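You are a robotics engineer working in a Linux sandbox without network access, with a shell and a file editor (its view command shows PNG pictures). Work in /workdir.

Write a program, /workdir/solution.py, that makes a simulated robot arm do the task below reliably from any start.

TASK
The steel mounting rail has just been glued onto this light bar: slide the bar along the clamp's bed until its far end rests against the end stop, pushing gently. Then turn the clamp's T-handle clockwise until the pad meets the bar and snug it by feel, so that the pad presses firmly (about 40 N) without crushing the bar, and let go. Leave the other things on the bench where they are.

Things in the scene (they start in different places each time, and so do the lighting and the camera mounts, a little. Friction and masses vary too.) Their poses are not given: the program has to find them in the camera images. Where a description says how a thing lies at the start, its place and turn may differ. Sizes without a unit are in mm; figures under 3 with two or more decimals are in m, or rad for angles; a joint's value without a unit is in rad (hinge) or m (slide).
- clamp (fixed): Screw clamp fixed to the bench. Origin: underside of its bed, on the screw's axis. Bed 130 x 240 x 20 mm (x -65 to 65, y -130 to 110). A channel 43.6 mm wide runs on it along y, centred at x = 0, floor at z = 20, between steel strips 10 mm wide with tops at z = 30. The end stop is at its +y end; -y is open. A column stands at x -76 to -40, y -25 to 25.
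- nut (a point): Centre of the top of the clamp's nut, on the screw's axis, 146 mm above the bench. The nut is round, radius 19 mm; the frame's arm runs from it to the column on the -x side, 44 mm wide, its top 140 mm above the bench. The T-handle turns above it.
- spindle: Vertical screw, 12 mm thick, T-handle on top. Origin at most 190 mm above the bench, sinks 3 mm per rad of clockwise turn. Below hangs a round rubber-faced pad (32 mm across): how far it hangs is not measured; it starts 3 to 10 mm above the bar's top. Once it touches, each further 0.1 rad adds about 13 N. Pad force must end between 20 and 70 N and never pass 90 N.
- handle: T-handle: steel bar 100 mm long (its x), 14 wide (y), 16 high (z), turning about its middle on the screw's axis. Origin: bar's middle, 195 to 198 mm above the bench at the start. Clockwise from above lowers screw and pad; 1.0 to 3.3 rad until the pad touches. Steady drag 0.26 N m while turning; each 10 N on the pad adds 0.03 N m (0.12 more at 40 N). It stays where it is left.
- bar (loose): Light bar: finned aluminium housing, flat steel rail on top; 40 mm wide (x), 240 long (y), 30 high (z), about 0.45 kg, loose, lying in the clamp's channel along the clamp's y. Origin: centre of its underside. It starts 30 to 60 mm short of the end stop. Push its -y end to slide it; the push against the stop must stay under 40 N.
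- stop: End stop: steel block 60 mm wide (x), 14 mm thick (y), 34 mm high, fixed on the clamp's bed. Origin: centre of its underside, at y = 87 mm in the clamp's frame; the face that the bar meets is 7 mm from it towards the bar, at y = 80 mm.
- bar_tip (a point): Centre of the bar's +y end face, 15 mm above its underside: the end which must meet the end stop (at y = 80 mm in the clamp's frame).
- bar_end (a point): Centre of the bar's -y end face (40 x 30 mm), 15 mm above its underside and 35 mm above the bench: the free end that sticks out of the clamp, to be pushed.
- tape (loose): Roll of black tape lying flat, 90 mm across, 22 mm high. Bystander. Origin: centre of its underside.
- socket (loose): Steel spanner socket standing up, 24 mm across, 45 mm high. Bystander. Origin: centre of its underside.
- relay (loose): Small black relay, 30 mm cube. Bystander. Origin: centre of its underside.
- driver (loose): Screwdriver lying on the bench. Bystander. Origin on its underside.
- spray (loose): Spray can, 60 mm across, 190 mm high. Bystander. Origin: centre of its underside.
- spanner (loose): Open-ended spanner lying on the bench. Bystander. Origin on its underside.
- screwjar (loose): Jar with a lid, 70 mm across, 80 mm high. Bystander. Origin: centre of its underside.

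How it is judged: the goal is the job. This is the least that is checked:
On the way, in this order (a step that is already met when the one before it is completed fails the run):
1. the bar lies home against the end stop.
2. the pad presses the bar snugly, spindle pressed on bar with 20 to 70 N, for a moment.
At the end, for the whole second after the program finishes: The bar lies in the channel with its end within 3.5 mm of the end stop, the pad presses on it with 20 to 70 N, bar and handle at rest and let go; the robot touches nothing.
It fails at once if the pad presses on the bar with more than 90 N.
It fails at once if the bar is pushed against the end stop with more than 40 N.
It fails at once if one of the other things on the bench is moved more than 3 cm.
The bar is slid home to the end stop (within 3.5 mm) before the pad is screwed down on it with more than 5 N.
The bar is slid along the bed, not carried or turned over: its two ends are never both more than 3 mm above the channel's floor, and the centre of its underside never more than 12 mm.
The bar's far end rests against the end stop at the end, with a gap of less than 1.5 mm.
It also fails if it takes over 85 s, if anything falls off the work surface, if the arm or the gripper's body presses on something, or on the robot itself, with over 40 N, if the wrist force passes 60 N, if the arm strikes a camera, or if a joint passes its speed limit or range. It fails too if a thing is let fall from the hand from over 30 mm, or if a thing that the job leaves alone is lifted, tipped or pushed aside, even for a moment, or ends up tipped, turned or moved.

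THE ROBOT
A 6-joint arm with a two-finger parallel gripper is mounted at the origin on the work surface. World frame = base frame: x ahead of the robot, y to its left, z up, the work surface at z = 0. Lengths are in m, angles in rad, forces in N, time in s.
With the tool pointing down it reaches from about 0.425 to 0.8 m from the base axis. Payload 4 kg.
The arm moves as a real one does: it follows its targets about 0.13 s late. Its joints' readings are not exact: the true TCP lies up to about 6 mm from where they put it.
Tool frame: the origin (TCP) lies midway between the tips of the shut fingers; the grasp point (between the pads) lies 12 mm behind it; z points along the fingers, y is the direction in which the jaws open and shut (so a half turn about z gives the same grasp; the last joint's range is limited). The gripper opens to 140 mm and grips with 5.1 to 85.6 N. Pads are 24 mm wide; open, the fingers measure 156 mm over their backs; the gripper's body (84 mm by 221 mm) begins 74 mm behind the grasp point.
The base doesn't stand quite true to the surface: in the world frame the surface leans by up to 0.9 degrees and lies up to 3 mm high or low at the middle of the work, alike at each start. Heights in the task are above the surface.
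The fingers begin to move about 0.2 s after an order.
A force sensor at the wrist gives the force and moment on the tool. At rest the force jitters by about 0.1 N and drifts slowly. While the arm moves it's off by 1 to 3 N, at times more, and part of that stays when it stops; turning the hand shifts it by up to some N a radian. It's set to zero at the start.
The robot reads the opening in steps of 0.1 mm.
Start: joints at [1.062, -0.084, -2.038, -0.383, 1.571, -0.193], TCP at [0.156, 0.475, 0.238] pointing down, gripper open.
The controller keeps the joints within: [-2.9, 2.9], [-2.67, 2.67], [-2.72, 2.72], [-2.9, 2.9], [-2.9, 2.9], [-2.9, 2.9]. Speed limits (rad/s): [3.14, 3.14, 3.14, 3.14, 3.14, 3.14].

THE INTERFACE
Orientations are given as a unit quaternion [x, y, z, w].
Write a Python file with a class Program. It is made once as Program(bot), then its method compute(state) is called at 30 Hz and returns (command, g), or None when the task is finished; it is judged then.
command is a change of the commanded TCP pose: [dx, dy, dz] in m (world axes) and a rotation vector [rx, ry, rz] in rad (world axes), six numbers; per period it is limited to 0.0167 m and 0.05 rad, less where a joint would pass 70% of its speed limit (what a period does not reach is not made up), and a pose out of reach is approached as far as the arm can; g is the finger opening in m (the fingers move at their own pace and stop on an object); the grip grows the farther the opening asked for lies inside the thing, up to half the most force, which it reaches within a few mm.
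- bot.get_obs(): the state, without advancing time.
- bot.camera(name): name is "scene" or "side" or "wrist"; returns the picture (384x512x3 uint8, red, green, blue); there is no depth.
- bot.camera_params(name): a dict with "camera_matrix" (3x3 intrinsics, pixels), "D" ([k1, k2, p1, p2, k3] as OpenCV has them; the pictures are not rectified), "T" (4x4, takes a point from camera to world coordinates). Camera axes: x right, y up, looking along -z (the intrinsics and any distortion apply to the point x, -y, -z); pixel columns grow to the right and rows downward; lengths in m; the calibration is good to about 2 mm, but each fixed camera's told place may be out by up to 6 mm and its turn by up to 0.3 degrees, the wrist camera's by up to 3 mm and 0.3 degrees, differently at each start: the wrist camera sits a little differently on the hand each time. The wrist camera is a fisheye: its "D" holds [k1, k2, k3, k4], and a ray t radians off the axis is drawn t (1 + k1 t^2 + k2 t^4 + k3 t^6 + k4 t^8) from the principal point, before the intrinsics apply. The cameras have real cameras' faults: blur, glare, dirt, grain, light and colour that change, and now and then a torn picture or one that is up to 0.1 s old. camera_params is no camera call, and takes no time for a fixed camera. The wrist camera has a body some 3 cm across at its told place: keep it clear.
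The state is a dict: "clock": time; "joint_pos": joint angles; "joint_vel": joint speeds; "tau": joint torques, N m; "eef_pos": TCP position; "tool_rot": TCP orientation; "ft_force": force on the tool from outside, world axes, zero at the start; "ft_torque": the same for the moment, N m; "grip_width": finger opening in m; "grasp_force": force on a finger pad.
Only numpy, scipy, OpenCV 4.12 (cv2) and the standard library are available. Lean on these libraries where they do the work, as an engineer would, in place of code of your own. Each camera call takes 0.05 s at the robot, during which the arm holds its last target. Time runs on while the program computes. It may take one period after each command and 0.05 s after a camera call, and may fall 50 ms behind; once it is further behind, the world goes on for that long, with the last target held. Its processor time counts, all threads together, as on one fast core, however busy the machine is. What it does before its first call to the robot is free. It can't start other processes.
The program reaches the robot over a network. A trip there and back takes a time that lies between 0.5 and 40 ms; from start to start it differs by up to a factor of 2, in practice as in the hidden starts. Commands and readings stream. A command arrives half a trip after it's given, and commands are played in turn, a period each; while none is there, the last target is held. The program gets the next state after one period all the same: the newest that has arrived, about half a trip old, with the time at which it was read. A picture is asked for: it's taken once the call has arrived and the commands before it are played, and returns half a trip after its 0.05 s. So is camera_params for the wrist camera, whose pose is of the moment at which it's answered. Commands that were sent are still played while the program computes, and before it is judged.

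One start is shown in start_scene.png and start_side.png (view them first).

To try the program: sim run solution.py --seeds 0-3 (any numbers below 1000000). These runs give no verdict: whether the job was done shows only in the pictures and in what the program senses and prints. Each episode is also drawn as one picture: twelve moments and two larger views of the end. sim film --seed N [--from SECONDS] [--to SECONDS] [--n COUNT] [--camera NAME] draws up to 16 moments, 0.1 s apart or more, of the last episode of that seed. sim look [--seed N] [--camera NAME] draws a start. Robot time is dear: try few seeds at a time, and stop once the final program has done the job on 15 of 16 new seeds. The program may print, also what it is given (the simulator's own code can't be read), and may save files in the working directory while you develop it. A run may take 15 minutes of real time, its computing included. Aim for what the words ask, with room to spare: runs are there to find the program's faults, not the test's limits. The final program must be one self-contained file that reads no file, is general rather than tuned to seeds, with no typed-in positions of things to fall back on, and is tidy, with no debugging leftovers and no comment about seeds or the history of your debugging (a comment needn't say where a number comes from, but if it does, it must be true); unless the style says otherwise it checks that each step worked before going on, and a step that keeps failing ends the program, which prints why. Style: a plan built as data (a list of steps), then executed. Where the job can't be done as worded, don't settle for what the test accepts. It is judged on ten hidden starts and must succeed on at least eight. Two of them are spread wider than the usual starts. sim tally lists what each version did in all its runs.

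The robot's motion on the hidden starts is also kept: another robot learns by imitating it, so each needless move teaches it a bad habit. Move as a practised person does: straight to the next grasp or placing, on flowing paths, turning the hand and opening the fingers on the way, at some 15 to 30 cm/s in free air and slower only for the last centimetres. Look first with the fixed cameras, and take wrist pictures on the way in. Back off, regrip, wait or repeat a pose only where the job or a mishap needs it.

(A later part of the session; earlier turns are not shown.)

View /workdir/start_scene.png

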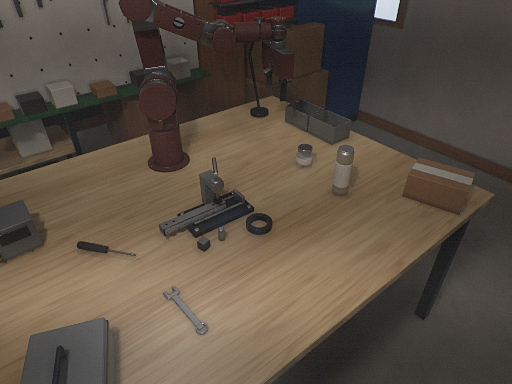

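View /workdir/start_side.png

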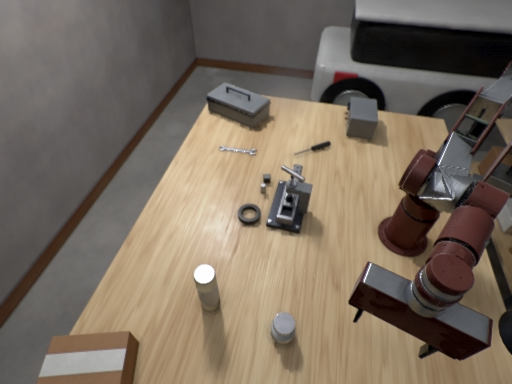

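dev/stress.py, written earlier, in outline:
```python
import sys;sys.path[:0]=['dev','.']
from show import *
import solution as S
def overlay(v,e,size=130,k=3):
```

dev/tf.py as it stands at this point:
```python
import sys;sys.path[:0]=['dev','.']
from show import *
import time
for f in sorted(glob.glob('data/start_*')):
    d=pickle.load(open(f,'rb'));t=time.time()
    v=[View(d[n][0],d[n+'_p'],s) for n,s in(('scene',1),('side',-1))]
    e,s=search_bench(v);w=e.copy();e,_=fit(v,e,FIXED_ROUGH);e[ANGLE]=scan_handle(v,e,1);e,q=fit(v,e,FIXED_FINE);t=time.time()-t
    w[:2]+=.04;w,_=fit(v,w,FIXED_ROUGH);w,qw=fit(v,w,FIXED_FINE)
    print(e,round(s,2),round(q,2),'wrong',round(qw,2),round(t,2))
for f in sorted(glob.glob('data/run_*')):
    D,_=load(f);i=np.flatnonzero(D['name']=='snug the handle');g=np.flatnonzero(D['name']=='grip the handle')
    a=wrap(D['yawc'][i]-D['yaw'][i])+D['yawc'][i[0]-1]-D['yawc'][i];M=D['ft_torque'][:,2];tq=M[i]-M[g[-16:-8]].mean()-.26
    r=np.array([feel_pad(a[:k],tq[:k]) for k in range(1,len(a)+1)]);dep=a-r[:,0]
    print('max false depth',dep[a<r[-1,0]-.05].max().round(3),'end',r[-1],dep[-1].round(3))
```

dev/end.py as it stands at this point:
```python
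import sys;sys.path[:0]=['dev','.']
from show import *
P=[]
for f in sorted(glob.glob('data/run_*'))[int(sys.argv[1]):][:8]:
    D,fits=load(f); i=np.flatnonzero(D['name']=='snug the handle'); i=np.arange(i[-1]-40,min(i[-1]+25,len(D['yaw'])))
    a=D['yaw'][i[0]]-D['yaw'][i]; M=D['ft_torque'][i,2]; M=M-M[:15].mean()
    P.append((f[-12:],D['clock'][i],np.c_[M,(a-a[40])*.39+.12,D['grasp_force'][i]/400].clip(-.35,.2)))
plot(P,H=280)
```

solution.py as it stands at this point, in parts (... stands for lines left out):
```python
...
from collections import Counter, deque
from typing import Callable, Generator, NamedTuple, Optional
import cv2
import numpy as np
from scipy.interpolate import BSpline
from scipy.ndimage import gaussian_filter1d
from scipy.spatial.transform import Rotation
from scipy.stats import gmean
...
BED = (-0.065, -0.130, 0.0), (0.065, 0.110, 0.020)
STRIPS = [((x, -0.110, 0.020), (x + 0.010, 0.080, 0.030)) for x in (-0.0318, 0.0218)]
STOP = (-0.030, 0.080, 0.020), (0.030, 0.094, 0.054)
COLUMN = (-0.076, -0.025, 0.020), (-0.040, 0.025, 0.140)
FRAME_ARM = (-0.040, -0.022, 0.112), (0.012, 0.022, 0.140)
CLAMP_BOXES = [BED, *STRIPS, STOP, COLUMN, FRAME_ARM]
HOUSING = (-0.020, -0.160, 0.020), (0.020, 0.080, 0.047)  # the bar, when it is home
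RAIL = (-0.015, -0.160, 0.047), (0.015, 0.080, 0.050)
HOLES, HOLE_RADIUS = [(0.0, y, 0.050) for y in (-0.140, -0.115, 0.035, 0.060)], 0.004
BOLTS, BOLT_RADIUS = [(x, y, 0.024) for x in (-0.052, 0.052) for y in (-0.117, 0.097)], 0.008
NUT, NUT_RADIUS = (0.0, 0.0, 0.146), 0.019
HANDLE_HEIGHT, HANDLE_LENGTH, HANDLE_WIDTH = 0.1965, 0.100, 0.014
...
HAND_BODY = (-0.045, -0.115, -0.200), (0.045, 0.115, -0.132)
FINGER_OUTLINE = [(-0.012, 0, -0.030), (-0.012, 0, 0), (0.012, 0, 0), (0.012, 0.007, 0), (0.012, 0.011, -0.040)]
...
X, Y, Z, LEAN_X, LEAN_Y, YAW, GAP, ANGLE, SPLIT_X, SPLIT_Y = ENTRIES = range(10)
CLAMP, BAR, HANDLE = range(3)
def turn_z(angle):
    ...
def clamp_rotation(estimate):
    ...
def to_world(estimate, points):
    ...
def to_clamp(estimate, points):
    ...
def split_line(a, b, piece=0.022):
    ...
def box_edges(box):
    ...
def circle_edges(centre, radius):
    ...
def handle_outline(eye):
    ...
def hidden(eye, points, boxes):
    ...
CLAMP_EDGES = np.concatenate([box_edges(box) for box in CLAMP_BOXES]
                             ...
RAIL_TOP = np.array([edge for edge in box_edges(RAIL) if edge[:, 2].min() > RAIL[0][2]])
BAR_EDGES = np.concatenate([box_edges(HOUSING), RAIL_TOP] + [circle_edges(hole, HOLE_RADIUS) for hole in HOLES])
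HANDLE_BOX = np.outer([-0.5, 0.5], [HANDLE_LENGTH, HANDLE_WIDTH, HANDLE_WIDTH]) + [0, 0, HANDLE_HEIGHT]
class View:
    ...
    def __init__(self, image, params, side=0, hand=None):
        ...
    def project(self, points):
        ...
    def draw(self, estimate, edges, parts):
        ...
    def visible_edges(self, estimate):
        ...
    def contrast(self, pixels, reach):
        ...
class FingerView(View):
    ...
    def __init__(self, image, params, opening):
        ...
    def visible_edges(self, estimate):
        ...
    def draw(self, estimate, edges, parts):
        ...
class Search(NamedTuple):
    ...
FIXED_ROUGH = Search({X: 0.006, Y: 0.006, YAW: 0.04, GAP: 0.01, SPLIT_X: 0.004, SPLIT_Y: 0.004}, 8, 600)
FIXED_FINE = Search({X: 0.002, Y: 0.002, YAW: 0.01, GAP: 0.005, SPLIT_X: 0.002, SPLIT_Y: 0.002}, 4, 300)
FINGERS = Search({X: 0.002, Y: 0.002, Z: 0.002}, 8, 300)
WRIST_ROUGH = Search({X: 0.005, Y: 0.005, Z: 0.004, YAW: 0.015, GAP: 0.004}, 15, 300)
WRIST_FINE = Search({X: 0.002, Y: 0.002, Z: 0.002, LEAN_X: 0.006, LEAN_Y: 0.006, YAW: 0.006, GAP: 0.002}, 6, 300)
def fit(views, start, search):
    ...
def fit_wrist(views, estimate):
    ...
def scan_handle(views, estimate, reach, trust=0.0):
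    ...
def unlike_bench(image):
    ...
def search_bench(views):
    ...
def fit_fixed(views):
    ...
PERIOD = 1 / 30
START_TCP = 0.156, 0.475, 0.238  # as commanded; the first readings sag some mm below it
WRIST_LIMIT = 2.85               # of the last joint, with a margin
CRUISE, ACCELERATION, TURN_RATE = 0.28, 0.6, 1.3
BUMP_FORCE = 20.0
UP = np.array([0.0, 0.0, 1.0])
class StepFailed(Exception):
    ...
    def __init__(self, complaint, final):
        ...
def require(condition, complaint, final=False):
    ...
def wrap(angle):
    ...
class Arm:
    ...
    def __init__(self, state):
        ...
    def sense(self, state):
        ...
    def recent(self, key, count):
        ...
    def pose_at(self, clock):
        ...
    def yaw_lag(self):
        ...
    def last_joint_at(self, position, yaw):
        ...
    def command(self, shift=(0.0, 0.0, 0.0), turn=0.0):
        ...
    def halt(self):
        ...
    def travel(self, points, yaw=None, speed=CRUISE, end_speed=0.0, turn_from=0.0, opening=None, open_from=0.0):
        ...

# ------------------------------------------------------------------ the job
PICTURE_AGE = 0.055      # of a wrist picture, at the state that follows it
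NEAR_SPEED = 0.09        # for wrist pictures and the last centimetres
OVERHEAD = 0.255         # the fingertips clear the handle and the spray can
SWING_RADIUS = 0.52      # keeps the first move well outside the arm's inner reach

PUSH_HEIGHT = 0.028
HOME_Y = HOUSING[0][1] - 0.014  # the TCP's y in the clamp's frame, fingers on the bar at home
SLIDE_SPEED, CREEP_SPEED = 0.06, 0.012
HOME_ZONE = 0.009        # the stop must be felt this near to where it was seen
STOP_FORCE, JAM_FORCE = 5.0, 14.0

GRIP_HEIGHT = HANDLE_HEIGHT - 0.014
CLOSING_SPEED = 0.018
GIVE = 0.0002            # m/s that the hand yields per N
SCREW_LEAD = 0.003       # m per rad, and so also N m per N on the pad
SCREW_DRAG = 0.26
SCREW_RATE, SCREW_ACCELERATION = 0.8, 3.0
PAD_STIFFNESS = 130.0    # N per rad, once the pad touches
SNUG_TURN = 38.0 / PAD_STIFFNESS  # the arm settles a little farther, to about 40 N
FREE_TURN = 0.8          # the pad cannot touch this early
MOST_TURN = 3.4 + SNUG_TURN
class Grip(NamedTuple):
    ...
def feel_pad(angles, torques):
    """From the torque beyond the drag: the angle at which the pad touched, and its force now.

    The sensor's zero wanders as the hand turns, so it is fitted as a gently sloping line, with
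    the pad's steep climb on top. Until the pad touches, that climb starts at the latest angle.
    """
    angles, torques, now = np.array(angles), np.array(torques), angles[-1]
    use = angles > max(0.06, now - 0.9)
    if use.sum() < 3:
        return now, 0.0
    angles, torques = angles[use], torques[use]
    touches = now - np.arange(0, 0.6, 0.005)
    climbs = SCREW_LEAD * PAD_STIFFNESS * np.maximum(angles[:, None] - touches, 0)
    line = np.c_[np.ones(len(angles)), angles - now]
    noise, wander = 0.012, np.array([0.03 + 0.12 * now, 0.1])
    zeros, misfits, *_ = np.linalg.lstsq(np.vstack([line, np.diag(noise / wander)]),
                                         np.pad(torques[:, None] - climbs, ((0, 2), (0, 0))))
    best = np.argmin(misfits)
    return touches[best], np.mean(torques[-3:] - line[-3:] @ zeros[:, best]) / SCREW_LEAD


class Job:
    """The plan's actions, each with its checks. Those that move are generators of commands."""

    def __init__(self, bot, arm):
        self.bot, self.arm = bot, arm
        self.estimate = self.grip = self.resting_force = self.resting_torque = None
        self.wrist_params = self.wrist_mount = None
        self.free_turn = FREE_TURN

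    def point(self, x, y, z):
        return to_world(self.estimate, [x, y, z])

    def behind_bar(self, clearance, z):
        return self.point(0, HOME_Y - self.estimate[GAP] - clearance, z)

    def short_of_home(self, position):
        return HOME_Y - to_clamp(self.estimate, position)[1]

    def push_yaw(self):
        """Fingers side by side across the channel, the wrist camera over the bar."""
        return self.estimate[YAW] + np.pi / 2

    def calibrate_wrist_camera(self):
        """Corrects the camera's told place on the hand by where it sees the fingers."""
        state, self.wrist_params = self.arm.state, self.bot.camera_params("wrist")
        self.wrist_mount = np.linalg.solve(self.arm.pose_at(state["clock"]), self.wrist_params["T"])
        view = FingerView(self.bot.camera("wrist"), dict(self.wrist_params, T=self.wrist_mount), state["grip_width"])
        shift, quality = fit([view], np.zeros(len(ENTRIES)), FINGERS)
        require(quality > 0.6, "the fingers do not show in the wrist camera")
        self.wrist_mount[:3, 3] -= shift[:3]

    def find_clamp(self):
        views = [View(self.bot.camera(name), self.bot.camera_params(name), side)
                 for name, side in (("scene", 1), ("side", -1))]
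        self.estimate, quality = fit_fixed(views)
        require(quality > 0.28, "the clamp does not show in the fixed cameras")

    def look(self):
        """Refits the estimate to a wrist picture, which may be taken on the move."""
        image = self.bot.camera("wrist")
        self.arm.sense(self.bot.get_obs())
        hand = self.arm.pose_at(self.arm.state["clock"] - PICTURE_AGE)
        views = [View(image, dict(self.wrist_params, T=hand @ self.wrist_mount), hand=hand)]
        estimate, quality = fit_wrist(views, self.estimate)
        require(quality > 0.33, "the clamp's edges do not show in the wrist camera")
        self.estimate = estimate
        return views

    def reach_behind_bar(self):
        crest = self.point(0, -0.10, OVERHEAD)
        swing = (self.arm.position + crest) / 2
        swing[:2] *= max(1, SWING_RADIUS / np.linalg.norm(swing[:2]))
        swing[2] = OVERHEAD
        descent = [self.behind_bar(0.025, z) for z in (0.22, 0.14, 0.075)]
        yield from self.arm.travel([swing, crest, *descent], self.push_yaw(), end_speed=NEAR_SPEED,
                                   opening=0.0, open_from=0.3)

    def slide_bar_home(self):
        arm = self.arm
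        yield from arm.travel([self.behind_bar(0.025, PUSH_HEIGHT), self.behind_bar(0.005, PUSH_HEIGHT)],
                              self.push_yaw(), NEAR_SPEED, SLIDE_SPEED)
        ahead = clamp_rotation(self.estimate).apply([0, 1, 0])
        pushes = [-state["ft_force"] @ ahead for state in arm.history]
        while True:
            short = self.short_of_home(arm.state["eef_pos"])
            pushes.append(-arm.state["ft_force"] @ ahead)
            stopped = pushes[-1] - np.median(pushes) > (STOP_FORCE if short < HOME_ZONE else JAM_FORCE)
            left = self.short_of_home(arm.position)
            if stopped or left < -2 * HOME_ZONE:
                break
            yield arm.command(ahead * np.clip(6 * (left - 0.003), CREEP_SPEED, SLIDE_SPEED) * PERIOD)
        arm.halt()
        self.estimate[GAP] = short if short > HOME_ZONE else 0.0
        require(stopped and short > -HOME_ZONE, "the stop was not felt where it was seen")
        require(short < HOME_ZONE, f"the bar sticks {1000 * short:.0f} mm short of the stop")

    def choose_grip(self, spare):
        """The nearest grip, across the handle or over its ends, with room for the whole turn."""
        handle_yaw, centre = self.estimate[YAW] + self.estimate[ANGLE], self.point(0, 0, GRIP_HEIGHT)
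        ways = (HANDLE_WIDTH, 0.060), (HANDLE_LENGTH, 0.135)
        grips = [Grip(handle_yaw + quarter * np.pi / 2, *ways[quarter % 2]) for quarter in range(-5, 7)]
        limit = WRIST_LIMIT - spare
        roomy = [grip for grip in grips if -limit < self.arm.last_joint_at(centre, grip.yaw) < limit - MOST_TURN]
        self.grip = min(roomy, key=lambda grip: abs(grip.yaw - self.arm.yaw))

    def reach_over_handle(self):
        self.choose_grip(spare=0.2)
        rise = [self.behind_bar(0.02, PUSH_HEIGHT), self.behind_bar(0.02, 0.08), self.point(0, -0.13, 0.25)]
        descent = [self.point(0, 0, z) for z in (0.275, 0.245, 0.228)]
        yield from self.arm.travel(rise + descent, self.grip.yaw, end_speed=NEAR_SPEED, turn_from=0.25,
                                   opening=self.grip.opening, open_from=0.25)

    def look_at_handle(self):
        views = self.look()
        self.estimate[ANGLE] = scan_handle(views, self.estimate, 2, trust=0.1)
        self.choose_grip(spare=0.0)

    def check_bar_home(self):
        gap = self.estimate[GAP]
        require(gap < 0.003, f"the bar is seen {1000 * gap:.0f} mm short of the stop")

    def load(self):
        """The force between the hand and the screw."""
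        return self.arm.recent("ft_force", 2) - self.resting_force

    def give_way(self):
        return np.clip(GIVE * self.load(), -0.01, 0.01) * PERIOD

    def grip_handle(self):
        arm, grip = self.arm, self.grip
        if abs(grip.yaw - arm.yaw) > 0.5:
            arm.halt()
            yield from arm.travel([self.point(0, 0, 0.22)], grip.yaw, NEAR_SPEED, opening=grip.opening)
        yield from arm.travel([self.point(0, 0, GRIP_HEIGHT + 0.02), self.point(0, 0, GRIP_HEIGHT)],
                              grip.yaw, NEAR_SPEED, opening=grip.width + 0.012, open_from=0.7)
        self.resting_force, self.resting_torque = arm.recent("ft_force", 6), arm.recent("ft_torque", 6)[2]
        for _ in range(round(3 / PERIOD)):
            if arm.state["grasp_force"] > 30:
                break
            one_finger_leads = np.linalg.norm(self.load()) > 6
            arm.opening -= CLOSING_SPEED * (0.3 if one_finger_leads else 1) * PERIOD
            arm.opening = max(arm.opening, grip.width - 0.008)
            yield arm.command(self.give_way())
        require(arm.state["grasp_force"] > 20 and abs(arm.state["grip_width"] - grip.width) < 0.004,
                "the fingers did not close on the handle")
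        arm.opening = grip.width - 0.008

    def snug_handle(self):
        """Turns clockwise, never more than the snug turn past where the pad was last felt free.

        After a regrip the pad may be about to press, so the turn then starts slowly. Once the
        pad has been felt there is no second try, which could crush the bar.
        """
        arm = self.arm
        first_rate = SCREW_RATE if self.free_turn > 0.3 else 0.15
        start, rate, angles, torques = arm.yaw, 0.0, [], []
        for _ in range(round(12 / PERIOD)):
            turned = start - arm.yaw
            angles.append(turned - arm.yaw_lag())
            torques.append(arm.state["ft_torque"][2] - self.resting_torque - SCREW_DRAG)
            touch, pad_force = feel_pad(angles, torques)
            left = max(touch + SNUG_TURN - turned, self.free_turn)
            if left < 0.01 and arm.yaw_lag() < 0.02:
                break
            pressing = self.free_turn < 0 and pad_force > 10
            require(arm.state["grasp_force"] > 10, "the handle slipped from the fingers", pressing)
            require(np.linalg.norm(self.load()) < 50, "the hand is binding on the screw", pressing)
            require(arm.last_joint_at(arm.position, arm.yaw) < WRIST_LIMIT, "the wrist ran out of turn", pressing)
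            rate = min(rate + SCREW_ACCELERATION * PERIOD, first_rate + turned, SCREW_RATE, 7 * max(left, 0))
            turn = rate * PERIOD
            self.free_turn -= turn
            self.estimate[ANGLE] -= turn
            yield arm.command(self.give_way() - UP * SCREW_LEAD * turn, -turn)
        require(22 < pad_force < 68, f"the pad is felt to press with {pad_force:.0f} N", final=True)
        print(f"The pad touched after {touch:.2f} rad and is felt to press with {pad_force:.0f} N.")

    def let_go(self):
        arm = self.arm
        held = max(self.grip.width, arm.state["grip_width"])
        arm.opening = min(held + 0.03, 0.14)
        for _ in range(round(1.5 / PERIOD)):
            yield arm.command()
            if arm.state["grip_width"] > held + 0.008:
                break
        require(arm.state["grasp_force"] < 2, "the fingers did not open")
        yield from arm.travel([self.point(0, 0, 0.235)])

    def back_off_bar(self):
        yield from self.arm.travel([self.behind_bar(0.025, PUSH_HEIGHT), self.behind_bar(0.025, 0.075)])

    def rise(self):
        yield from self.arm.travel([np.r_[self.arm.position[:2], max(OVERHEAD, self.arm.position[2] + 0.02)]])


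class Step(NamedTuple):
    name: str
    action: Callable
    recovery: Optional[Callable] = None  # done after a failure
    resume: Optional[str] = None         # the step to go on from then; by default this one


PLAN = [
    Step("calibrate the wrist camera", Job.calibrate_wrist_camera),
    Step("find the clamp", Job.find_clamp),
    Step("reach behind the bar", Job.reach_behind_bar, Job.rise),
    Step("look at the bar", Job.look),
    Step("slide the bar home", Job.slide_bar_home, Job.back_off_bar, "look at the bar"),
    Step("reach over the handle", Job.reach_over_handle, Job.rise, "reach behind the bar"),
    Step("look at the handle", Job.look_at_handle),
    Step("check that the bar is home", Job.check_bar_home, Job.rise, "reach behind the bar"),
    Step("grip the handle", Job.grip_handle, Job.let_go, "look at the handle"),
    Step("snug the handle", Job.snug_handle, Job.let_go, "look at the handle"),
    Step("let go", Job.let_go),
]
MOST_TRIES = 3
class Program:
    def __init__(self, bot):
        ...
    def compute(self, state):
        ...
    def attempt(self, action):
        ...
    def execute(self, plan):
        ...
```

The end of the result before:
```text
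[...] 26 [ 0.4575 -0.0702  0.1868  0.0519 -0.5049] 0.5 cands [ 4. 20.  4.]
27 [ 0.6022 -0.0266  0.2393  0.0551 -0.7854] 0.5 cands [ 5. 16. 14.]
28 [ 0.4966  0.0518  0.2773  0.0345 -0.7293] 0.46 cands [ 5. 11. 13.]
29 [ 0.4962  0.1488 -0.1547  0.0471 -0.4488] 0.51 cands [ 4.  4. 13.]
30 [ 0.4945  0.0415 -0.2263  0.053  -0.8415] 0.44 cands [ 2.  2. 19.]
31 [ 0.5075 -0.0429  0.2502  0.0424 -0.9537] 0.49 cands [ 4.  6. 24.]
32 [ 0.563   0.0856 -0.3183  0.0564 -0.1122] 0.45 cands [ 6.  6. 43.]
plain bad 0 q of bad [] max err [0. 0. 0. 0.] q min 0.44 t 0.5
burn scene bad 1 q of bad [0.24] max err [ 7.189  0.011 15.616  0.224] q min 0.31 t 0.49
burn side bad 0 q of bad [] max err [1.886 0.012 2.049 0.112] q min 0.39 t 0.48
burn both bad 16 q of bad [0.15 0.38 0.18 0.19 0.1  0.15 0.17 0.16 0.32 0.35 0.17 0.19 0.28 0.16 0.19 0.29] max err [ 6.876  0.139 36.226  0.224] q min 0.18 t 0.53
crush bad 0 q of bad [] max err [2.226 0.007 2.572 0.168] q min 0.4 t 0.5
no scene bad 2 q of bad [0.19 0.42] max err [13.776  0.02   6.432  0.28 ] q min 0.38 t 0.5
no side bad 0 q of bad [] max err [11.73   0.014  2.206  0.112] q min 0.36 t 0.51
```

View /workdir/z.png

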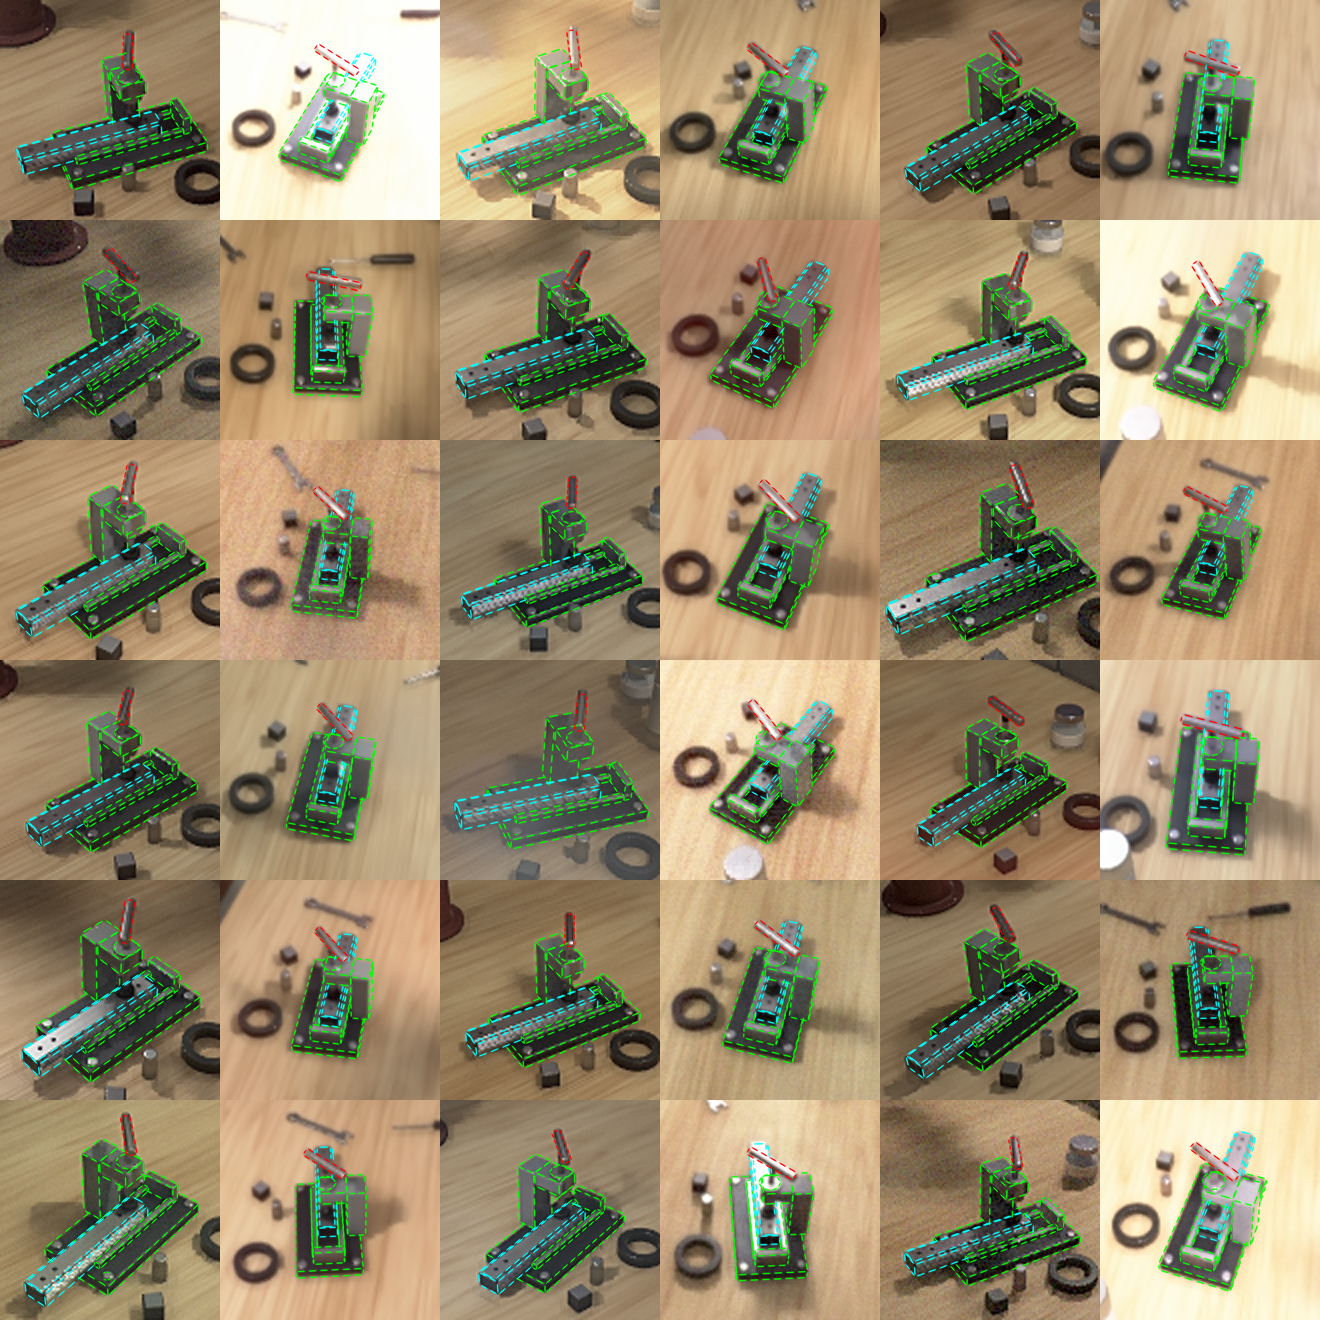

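```bash
cd /workdir; export OPENBLAS_NUM_THREADS=1; sed -i 's/^PUSH_HEIGHT = 0.028/PUSH_HEIGHT = 0.033/; s/quality > 0.28, "the clamp does/quality > 0.3, "the clamp does/' solution.py; cat > dev/tw2.py <<'E'
import sys;sys.path[:0]=['dev','.']
from stress import *
def burn(im,g=1.8,veil=.15):
    m=np.percentile(im[:250,100:400,1],65);lin=(im/255.)**2.2/(m/255)**2.2*g+veil
    return (255*np.clip(lin,0,1)**(1/2.2)).astype(np.uint8)
def tear(im):
    im=im.copy();im[130:]=np.roll(im[130:],9,1);return im
Q=[]
for f in sorted(glob.glob('data/start_*')):
    d=pickle.load(open(f,'rb'));st=d['state'];H=np.eye(4);H[:3,:3]=Rotation.from_quat(st['tool_rot']).as_matrix();H[:3,3]=st['eef_pos']
    p=dict(d['wrist_p'],T=np.linalg.solve(H,d['wrist_p']['T']))
    r=[fit([FingerView(im,p,st['grip_width'])],np.zeros(10),FINGERS) for im in(d['wrist'][0],d['wrist'][1],burn(d['wrist'][0]))]
    Q.append([r[0][1],r[1][1],r[2][1],1e3*np.abs(r[0][0]).max(),1e3*np.abs(r[0][0]-r[1][0]).max(),1e3*np.abs(r[0][0]-r[2][0])[:2].max()])
print('fingers',np.min(Q,0),np.max(Q,0))
for name,fn in(('burn',burn),('tear',tear)):
  R_=[]
  for f in sorted(glob.glob('data/run_*')):
    D,fits=load(f);V=[]
    for k in(3,-1): v=mk(fits[k][0][0]);V.append(View(fn(v.image),v.params,hand=v.hand))
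    e1,q1=fit_wrist(V[:1],fits[1][2]);e=e1.copy();e[GAP]=0;e2,q2=fit_wrist(V[1:],e);a=scan_handle(V[1:],e2,2,.1)
    ta=D['est'][np.flatnonzero(D['name']=='grip the handle')[1]][ANGLE]
    P=lambda e,p:to_world(e,p)*1e3
    R_.append([q1,q2,*np.abs(P(e1,[0,-.16,.03])-P(fits[3][2],[0,-.16,.03])),*np.abs(P(e2,[0,0,.2])-P(fits[-1][2],[0,0,.2])),e2[GAP]*1e3,abs(a-ta)])
  print(name,np.min(R_,0)[:2].round(2),np.max(R_,0)[2:].round(2))
E
python3 dev/tw2.py
```

```text
fingers [0.9589 0.9534 0.9098 0.2425 0.0096 0.0308] [0.9892 0.9891 0.9833 3.0121 0.4041 0.4065]
burn [0.55 0.37] [1.69 0.92 7.06 1.15 2.8  2.32 0.82 0.06]
tear [0.42 0.42] [ 1.91  2.08 10.32 14.37 10.35  4.49  0.39  0.06]
```

```bash
cd /workdir; export OPENBLAS_NUM_THREADS=1; python3 -c "
import cv2,numpy as np,pickle,glob
R=[]
for f in sorted(glob.glob('data/start_*')):
    d=pickle.load(open(f,'rb'))
    for n in('scene','side','wrist'):
        a,b=[cv2.GaussianBlur(x.mean(2),(0,0),1.5) for x in d[n]];a/=a.mean();b/=b.mean();r=np.abs(a-b).mean(1)
        R.append((r.max()/np.percentile(r,10),r.max(),f,n,r.argmax()))
R.sort(reverse=True);O=[]
for r in R[:8]:print(r)
for r in R[:3]:
    d=pickle.load(open(r[2],'rb'))[r[3]];O.append(np.hstack([d[0],d[1],np.clip(4*cv2.absdiff(*d).astype(int),0,255).astype(np.uint8)])[...,::-1])
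cv2.imwrite('z.png',np.vstack(O))"
```

View /workdir/z.png

```text
(np.float64(inf), np.float64(0.10148841522636555), 'data/start_1799225814817868822.pkl', 'wrist', np.int64(191))
(np.float64(inf), np.float64(0.09256743666308613), 'data/start_1799225629810093080.pkl', 'wrist', np.int64(123))
(np.float64(inf), np.float64(0.06593846809943413), 'data/start_1799225820242767775.pkl', 'wrist', np.int64(96))
(np.float64(inf), np.float64(0.005548705586779934), 'data/start_1799224129233354118.pkl', 'wrist', np.int64(149))
(np.float64(inf), np.float64(0.00410177278926258), 'data/start_1799225820266520363.pkl', 'wrist', np.int64(59))
(np.float64(inf), np.float64(0.002771775904952297), 'data/start_1799224129923488843.pkl', 'wrist', np.int64(13))
(np.float64(6158061.1727527), np.float64(0.18821892194135417), 'data/start_1799225814886297281.pkl', 'wrist', np.int64(122))
(np.float64(798793.906454227), np.float64(0.03115264167591537), 'data/start_1799225819707758961.pkl', 'wrist', np.int64(115))
<string>:8: RuntimeWarning: divide by zero encountered in scalar divide
```

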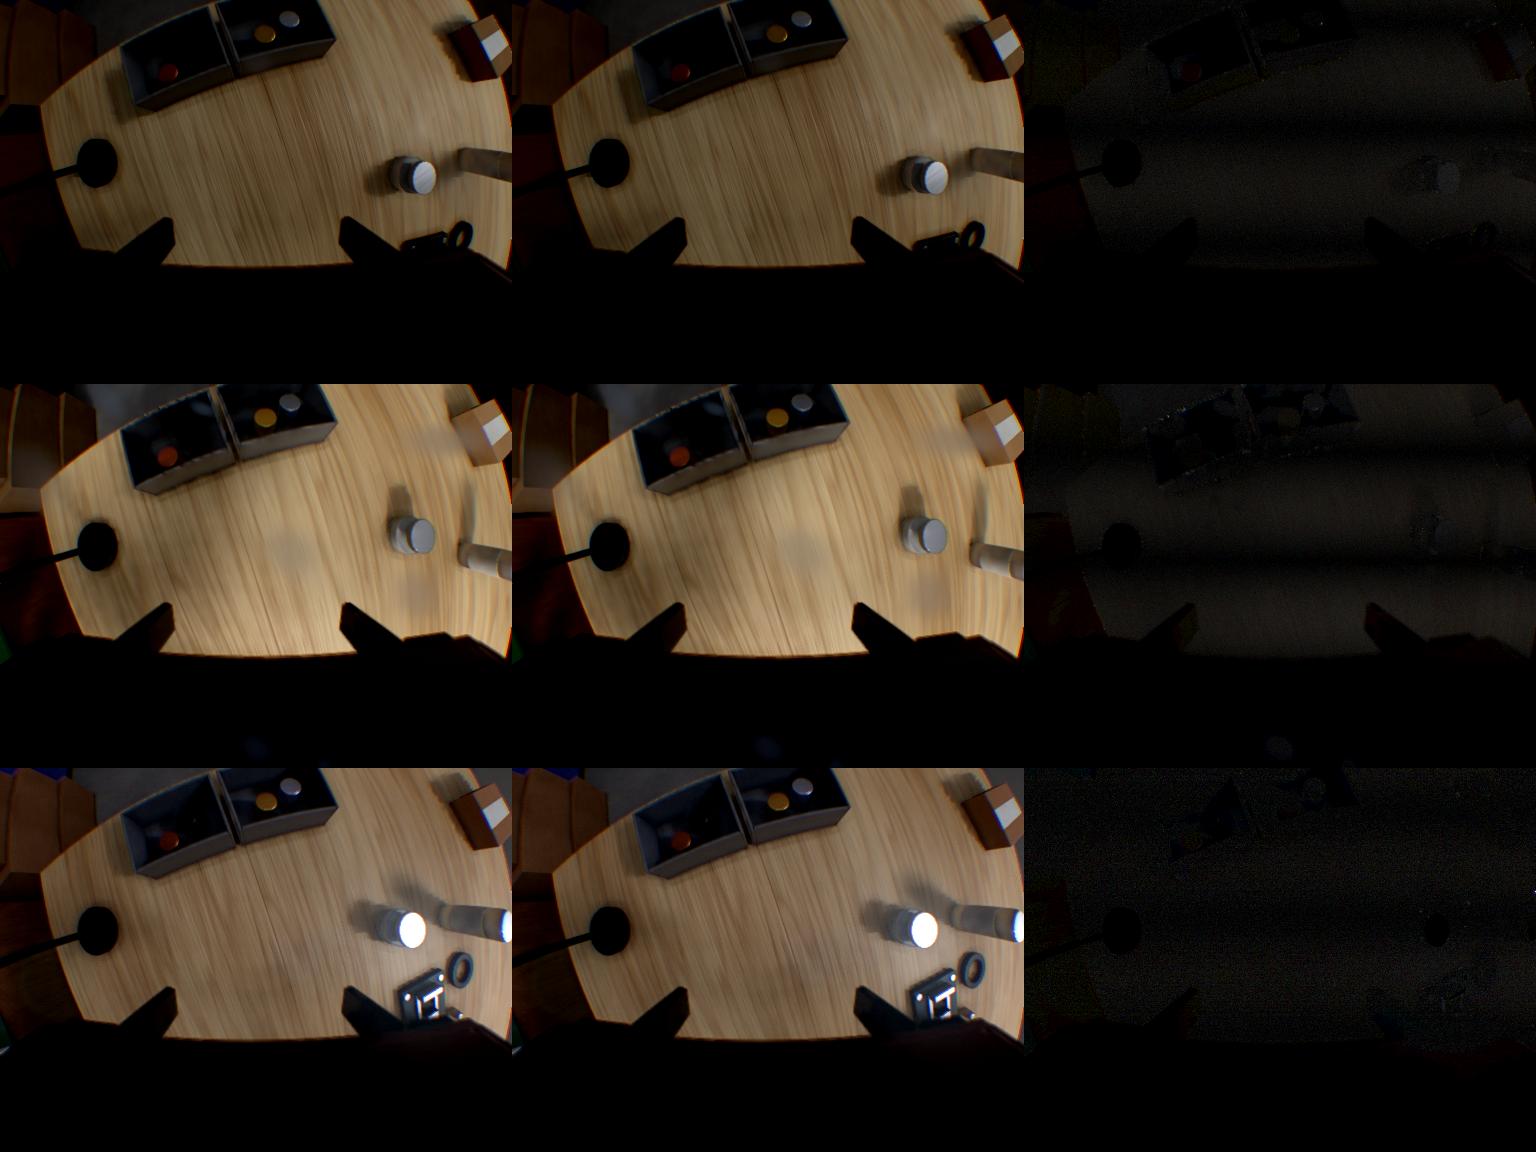

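```bash
cd /workdir; export OPENBLAS_NUM_THREADS=1; python3 -c "
import sys;sys.path[:0]=['dev','.']
from stress import *
R=[]
for f in sorted(glob.glob('data/start_*')):
    d=pickle.load(open(f,'rb'))
    for n in('scene','side','wrist'):
        a,b=[cv2.Sobel(cv2.GaussianBlur(x.mean(2),(0,0),1.5),-1,1,0) for x in d[n]]
        r=(np.abs(a-b).sum(1)/(np.abs(a+b).sum(1)+2000))[:260]
        R.append((round(float(np.sort(r)[-4]),2),n,int(r.argmax())))
print(sorted(R)[::-1][:6],len(R))
for f in sorted(glob.glob('data/run_*'))[5:]:
    D,fits=load(f);e1,_=fit_wrist([mk(fits[3][0][0])],fits[1][2]);e=e1.copy();e[GAP]=0;e2,_=fit_wrist([mk(fits[-1][0][0])],e)
    print(round(1e3*np.linalg.norm((to_world(e1,[0,0,.1965])-to_world(e2,[0,0,.1965]))[:2]),1),end=' ')
"
python3 - <<'E'
s=open('solution.py').read()
a='''        views = self.look()
'''
assert s.count(a)==1
s=s.replace(a,'''        expected = self.point(0, 0, HANDLE_HEIGHT)
        views = self.look()
        jump = np.linalg.norm((self.point(0, 0, HANDLE_HEIGHT) - expected)[:2])
        require(jump < 0.008, f"two pictures place the screw {1000 * jump:.0f} mm apart")
''')
open('solution.py','w').write(s)
E
```

```text
[(0.35, 'side', 0), (0.27, 'side', 37), (0.26, 'side', 0), (0.24, 'side', 0), (0.22, 'wrist', 48), (0.22, 'side', 0)] 87
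3.3 4.5 3.5 4.5 3.2 3.9 2.6 2.0 2.3 3.9 2.4 2.3
```

```bash
cd /workdir; sim run solution.py --seeds 104,300-307 | grep -v "printed:"
```

```text
seed 104: ran (16.53 s, 0.53 s of it while the program computed)
  peaks (forces smoothed over 0.04 s; joint_speed as a share of its limit): {'wrist_N': 8.61, 'joint_speed': 0.36}
    The pad touched after 2.55 rad and is felt to press with 35 N.
    Done: the bar is home and the clamp is snug.
seed 300: ran (16.19 s, 0.56 s of it while the program computed)
  peaks (forces smoothed over 0.04 s; joint_speed as a share of its limit): {'wrist_N': 8.43, 'joint_speed': 0.28}
    The pad touched after 2.22 rad and is felt to press with 38 N.
    Done: the bar is home and the clamp is snug.
seed 301: ran (16.55 s, 0.68 s of it while the program computed)
  peaks (forces smoothed over 0.04 s; joint_speed as a share of its limit): {'wrist_N': 13.22, 'joint_speed': 0.26}
    The pad touched after 2.57 rad and is felt to press with 34 N.
    Done: the bar is home and the clamp is snug.
seed 302: ran (15.4 s, 0.34 s of it while the program computed)
  peaks (forces smoothed over 0.04 s; joint_speed as a share of its limit): {'wrist_N': 18.59, 'joint_speed': 0.25}
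    The pad touched after 1.50 rad and is felt to press with 37 N.
    Done: the bar is home and the clamp is snug.
seed 303: ran (16.01 s, 0.36 s of it while the program computed)
  peaks (forces smoothed over 0.04 s; joint_speed as a share of its limit): {'wrist_N': 17.81, 'joint_speed': 0.31}
    The pad touched after 2.12 rad and is felt to press with 39 N.
    Done: the bar is home and the clamp is snug.
seed 304: ran (15.99 s, 0.5 s of it while the program computed)
  peaks (forces smoothed over 0.04 s; joint_speed as a share of its limit): {'wrist_N': 8.53, 'joint_speed': 0.29}
    The pad touched after 2.42 rad and is felt to press with 37 N.
    Done: the bar is home and the clamp is snug.
seed 305: ran (17.1 s, 0.53 s of it while the program computed)
  peaks (forces smoothed over 0.04 s; joint_speed as a share of its limit): {'wrist_N': 7.97, 'joint_speed': 0.27}
    The pad touched after 2.76 rad and is felt to press with 36 N.
    Done: the bar is home and the clamp is snug.
seed 306: ran (15.46 s, 0.51 s of it while the program computed)
  peaks (forces smoothed over 0.04 s; joint_speed as a share of its limit): {'wrist_N': 23.7, 'joint_speed': 0.53}
    The pad touched after 1.97 rad and is felt to press with 38 N.
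    Done: the bar is home and the clamp is snug.
seed 307: ran (15.91 s, 0.57 s of it while the program computed)
  peaks (forces smoothed over 0.04 s; joint_speed as a share of its limit): {'wrist_N': 8.82, 'joint_speed': 0.26}
    The pad touched after 1.92 rad and is felt to press with 38 N.
    Done: the bar is home and the clamp is snug.
seed 104 drawn, picture: /workdir/pics/film_66_104.png
seed 300 drawn, picture: /workdir/pics/film_66_300.png
seed 301 drawn, picture: /workdir/pics/film_66_301.png
seed 302 drawn, picture: /workdir/pics/film_66_302.png
seed 303 drawn, picture: /workdir/pics/film_66_303.png
seed 304 drawn, picture: /workdir/pics/film_66_304.png
seed 305 drawn, picture: /workdir/pics/film_66_305.png
seed 306 drawn, picture: /workdir/pics/film_66_306.png
seed 307 drawn, picture: /workdir/pics/film_66_307.png
9 run
```

```bash
cd /workdir; sim run solution.py --seeds 308-315 | grep -v "printed:\|drawn"; sim tally | tail -4; python3 -c "
import cv2,numpy as np,glob
F=sorted(glob.glob('pics/film_*_3[01][0-9].png'),key=lambda f:f[-7:]);O=[]
for f in F:
    a=cv2.imread(f)[675:];t=np.hstack([a[130:300,205:395],a[150:320,770:960]]);t=cv2.resize(t,None,fx=1.3,fy=1.3,interpolation=cv2.INTER_CUBIC);cv2.putText(t,f[-7:-4],(4,16),0,.6,(0,0,255),2);O.append(t)
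cv2.imwrite('z.png',np.vstack([np.hstack(O[i:i+4]) for i in range(0,16,4)]))"; awk 'length>120' solution.py; sed -n 1,45p solution.py
```

View /workdir/z.png

View /workdir/pics/film_66_306.png

```text
seed 308: ran (15.42 s, 0.54 s of it while the program computed)
  peaks (forces smoothed over 0.04 s; joint_speed as a share of its limit): {'wrist_N': 7.85, 'joint_speed': 0.3}
    The pad touched after 1.47 rad and is felt to press with 34 N.
    Done: the bar is home and the clamp is snug.
seed 309: ran (15.94 s, 0.56 s of it while the program computed)
  peaks (forces smoothed over 0.04 s; joint_speed as a share of its limit): {'wrist_N': 14.95, 'joint_speed': 0.32}
    The pad touched after 2.15 rad and is felt to press with 37 N.
    Done: the bar is home and the clamp is snug.
seed 310: ran (15.85 s, 0.57 s of it while the program computed)
  peaks (forces smoothed over 0.04 s; joint_speed as a share of its limit): {'wrist_N': 12.95, 'joint_speed': 0.36}
    The pad touched after 2.09 rad and is felt to press with 39 N.
    Done: the bar is home and the clamp is snug.
seed 311: ran (15.52 s, 0.57 s of it while the program computed)
  peaks (forces smoothed over 0.04 s; joint_speed as a share of its limit): {'wrist_N': 15.54, 'joint_speed': 0.32}
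    The pad touched after 1.88 rad and is felt to press with 36 N.
    Done: the bar is home and the clamp is snug.
seed 312: ran (16.62 s, 0.57 s of it while the program computed)
  peaks (forces smoothed over 0.04 s; joint_speed as a share of its limit): {'wrist_N': 9.78, 'joint_speed': 0.32}
    The pad touched after 2.58 rad and is felt to press with 38 N.
    Done: the bar is home and the clamp is snug.
seed 313: ran (16.04 s, 0.59 s of it while the program computed)
  peaks (forces smoothed over 0.04 s; joint_speed as a share of its limit): {'wrist_N': 8.47, 'joint_speed': 0.34}
    The pad touched after 2.05 rad and is felt to press with 37 N.
    Done: the bar is home and the clamp is snug.
seed 314: ran (16.87 s, 0.67 s of it while the program computed)
  peaks (forces smoothed over 0.04 s; joint_speed as a share of its limit): {'wrist_N': 14.86, 'joint_speed': 0.35}
    The pad touched after 3.01 rad and is felt to press with 35 N.
    Done: the bar is home and the clamp is snug.
seed 315: ran (15.03 s, 0.56 s of it while the program computed)
  peaks (forces smoothed over 0.04 s; joint_speed as a share of its limit): {'wrist_N': 14.36, 'joint_speed': 0.29}
    The pad touched after 1.45 rad and is felt to press with 40 N.
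    Done: the bar is home and the clamp is snug.
8 run
version 7, dev/faults.py: 1 runs, on seeds 3; peak wrist force 15 N, highest fall 0 mm, largest shift of a thing to be left alone 0 mm
version 8, dev/faults.py: 1 runs, on seeds 3; peak wrist force 8 N, highest fall 0 mm, largest shift of a thing to be left alone 0 mm
version 9, solution.py: 8 runs, on seeds 100-107; peak wrist force 21 N, highest fall 0 mm, largest shift of a thing to be left alone 0 mm
version 10, solution.py as it stands: 17 runs, on seeds 104,300-315; peak wrist force 24 N, highest fall 0 mm, largest shift of a thing to be left alone 0 mm
"""Slides a light bar against a screw clamp's end stop, then snugs the clamp by feel.

A model of the clamp is fitted to the edges in the two fixed cameras' pictures, and again to a
wrist picture on each way in. The stop is found by force, the pad's touch by the kink in the
handle's torque. The job is the list of steps in PLAN, near the end of the file.
"""
from collections import Counter, deque
from typing import Callable, Generator, NamedTuple, Optional

import cv2
import numpy as np
from scipy.interpolate import BSpline
from scipy.ndimage import gaussian_filter1d
from scipy.spatial.transform import Rotation
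from scipy.stats import gmean

cv2.setNumThreads(1)

# ------------------------------------------------------------------ the clamp's shape
# Boxes are (low corner, high corner) in the clamp's frame, in metres.
BED = (-0.065, -0.130, 0.0), (0.065, 0.110, 0.020)
STRIPS = [((x, -0.110, 0.020), (x + 0.010, 0.080, 0.030)) for x in (-0.0318, 0.0218)]
STOP = (-0.030, 0.080, 0.020), (0.030, 0.094, 0.054)
COLUMN = (-0.076, -0.025, 0.020), (-0.040, 0.025, 0.140)
FRAME_ARM = (-0.040, -0.022, 0.112), (0.012, 0.022, 0.140)
CLAMP_BOXES = [BED, *STRIPS, STOP, COLUMN, FRAME_ARM]
HOUSING = (-0.020, -0.160, 0.020), (0.020, 0.080, 0.047)  # the bar, when it is home
RAIL = (-0.015, -0.160, 0.047), (0.015, 0.080, 0.050)
HOLES, HOLE_RADIUS = [(0.0, y, 0.050) for y in (-0.140, -0.115, 0.035, 0.060)], 0.004
BOLTS, BOLT_RADIUS = [(x, y, 0.024) for x in (-0.052, 0.052) for y in (-0.117, 0.097)], 0.008
NUT, NUT_RADIUS = (0.0, 0.0, 0.146), 0.019
HANDLE_HEIGHT, HANDLE_LENGTH, HANDLE_WIDTH = 0.1965, 0.100, 0.014

# In the tool's frame: what blocks the wrist camera's view, and a finger's outline as it sees it.
HAND_BODY = (-0.045, -0.115, -0.200), (0.045, 0.115, -0.132)
FINGER_OUTLINE = [(-0.012, 0, -0.030), (-0.012, 0, 0), (0.012, 0, 0), (0.012, 0.007, 0), (0.012, 0.011, -0.040)]

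# An estimate holds the clamp's place, lean and turn, the bar's gap to the stop, the handle's
# angle in the clamp's frame, and how far each fixed camera's view lies off the common one.
X, Y, Z, LEAN_X, LEAN_Y, YAW, GAP, ANGLE, SPLIT_X, SPLIT_Y = ENTRIES = range(10)
CLAMP, BAR, HANDLE = range(3)


def turn_z(angle):
    return Rotation.from_euler("z", angle)
```

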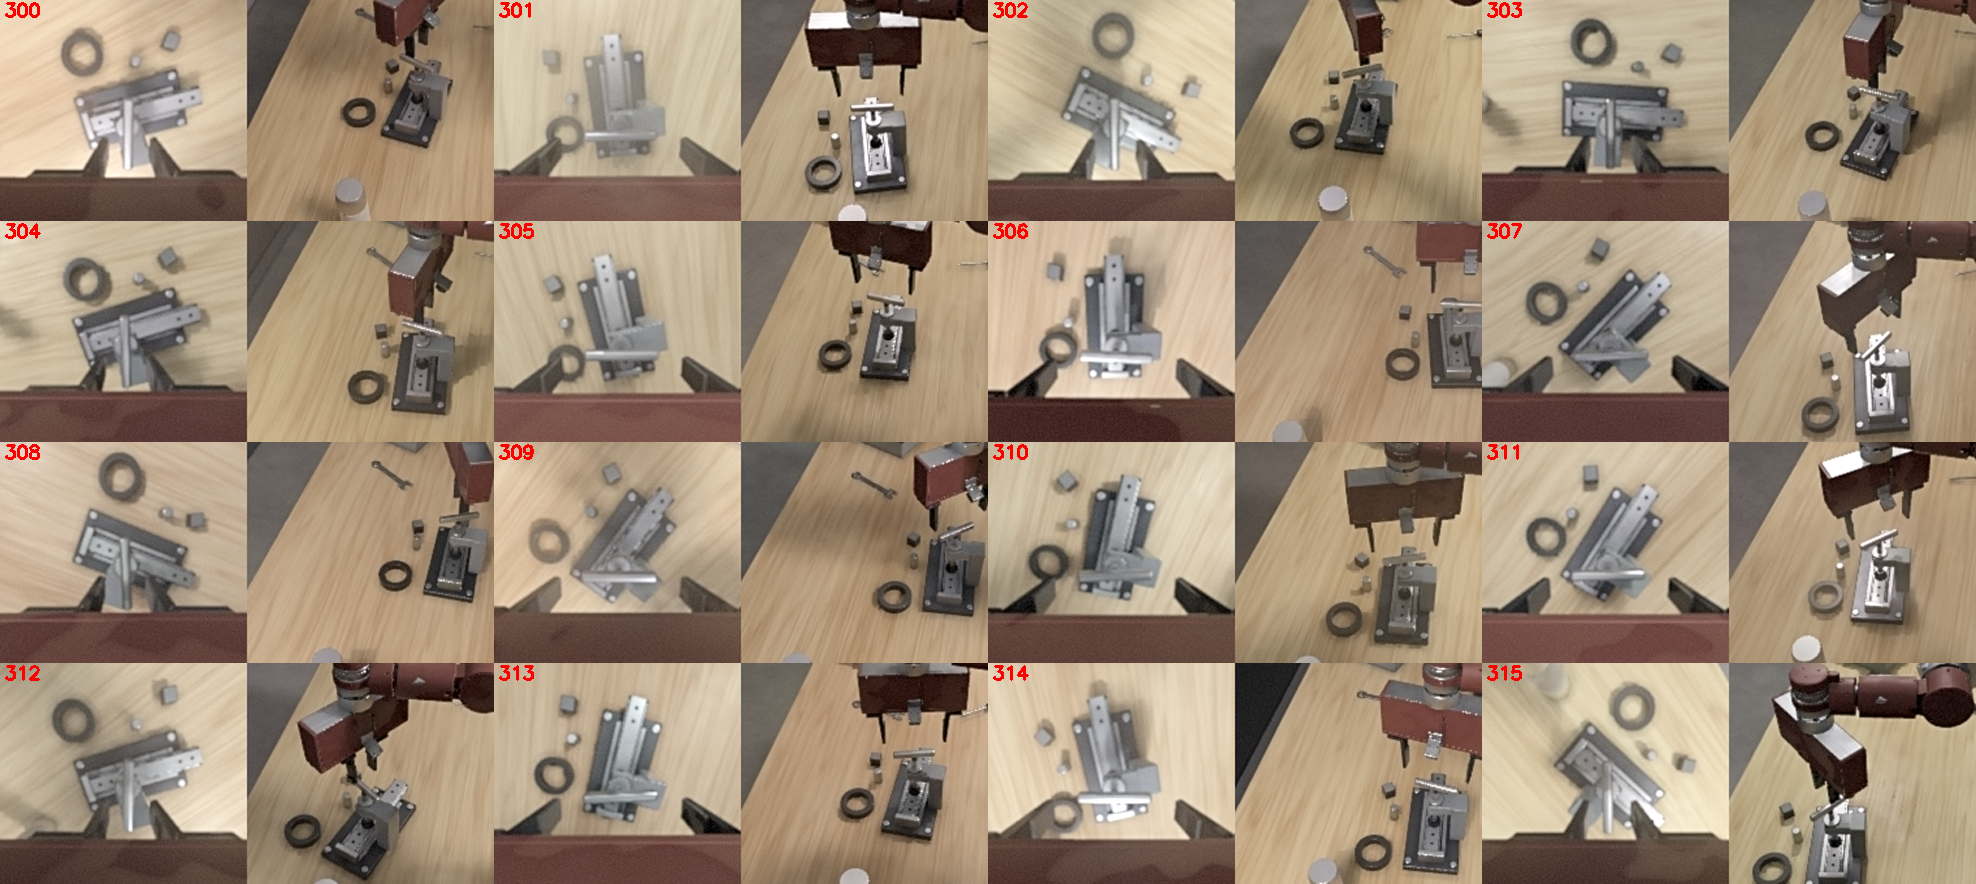

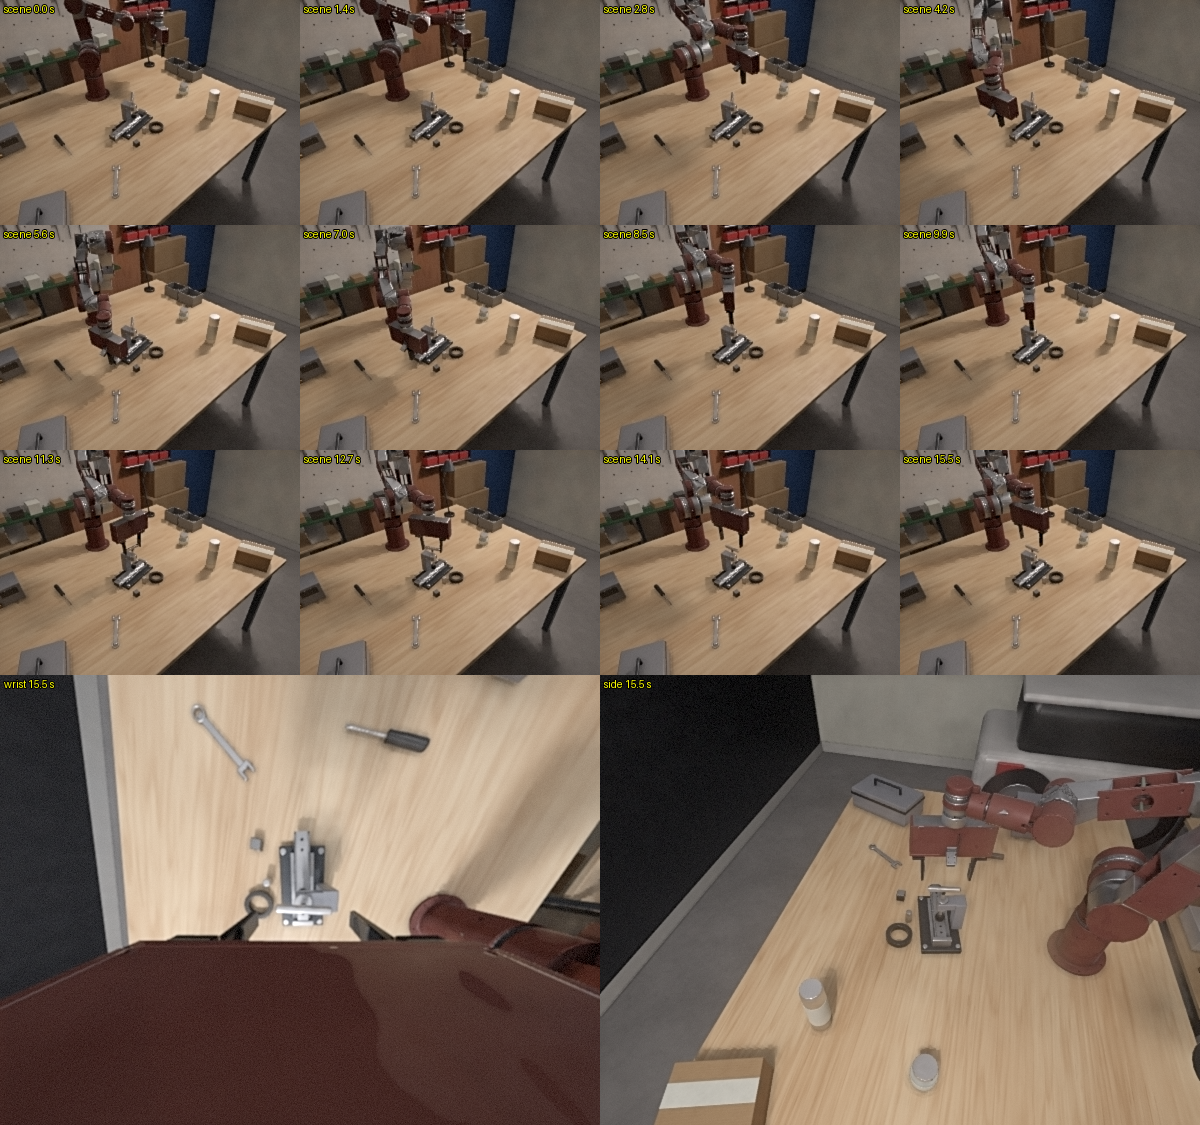

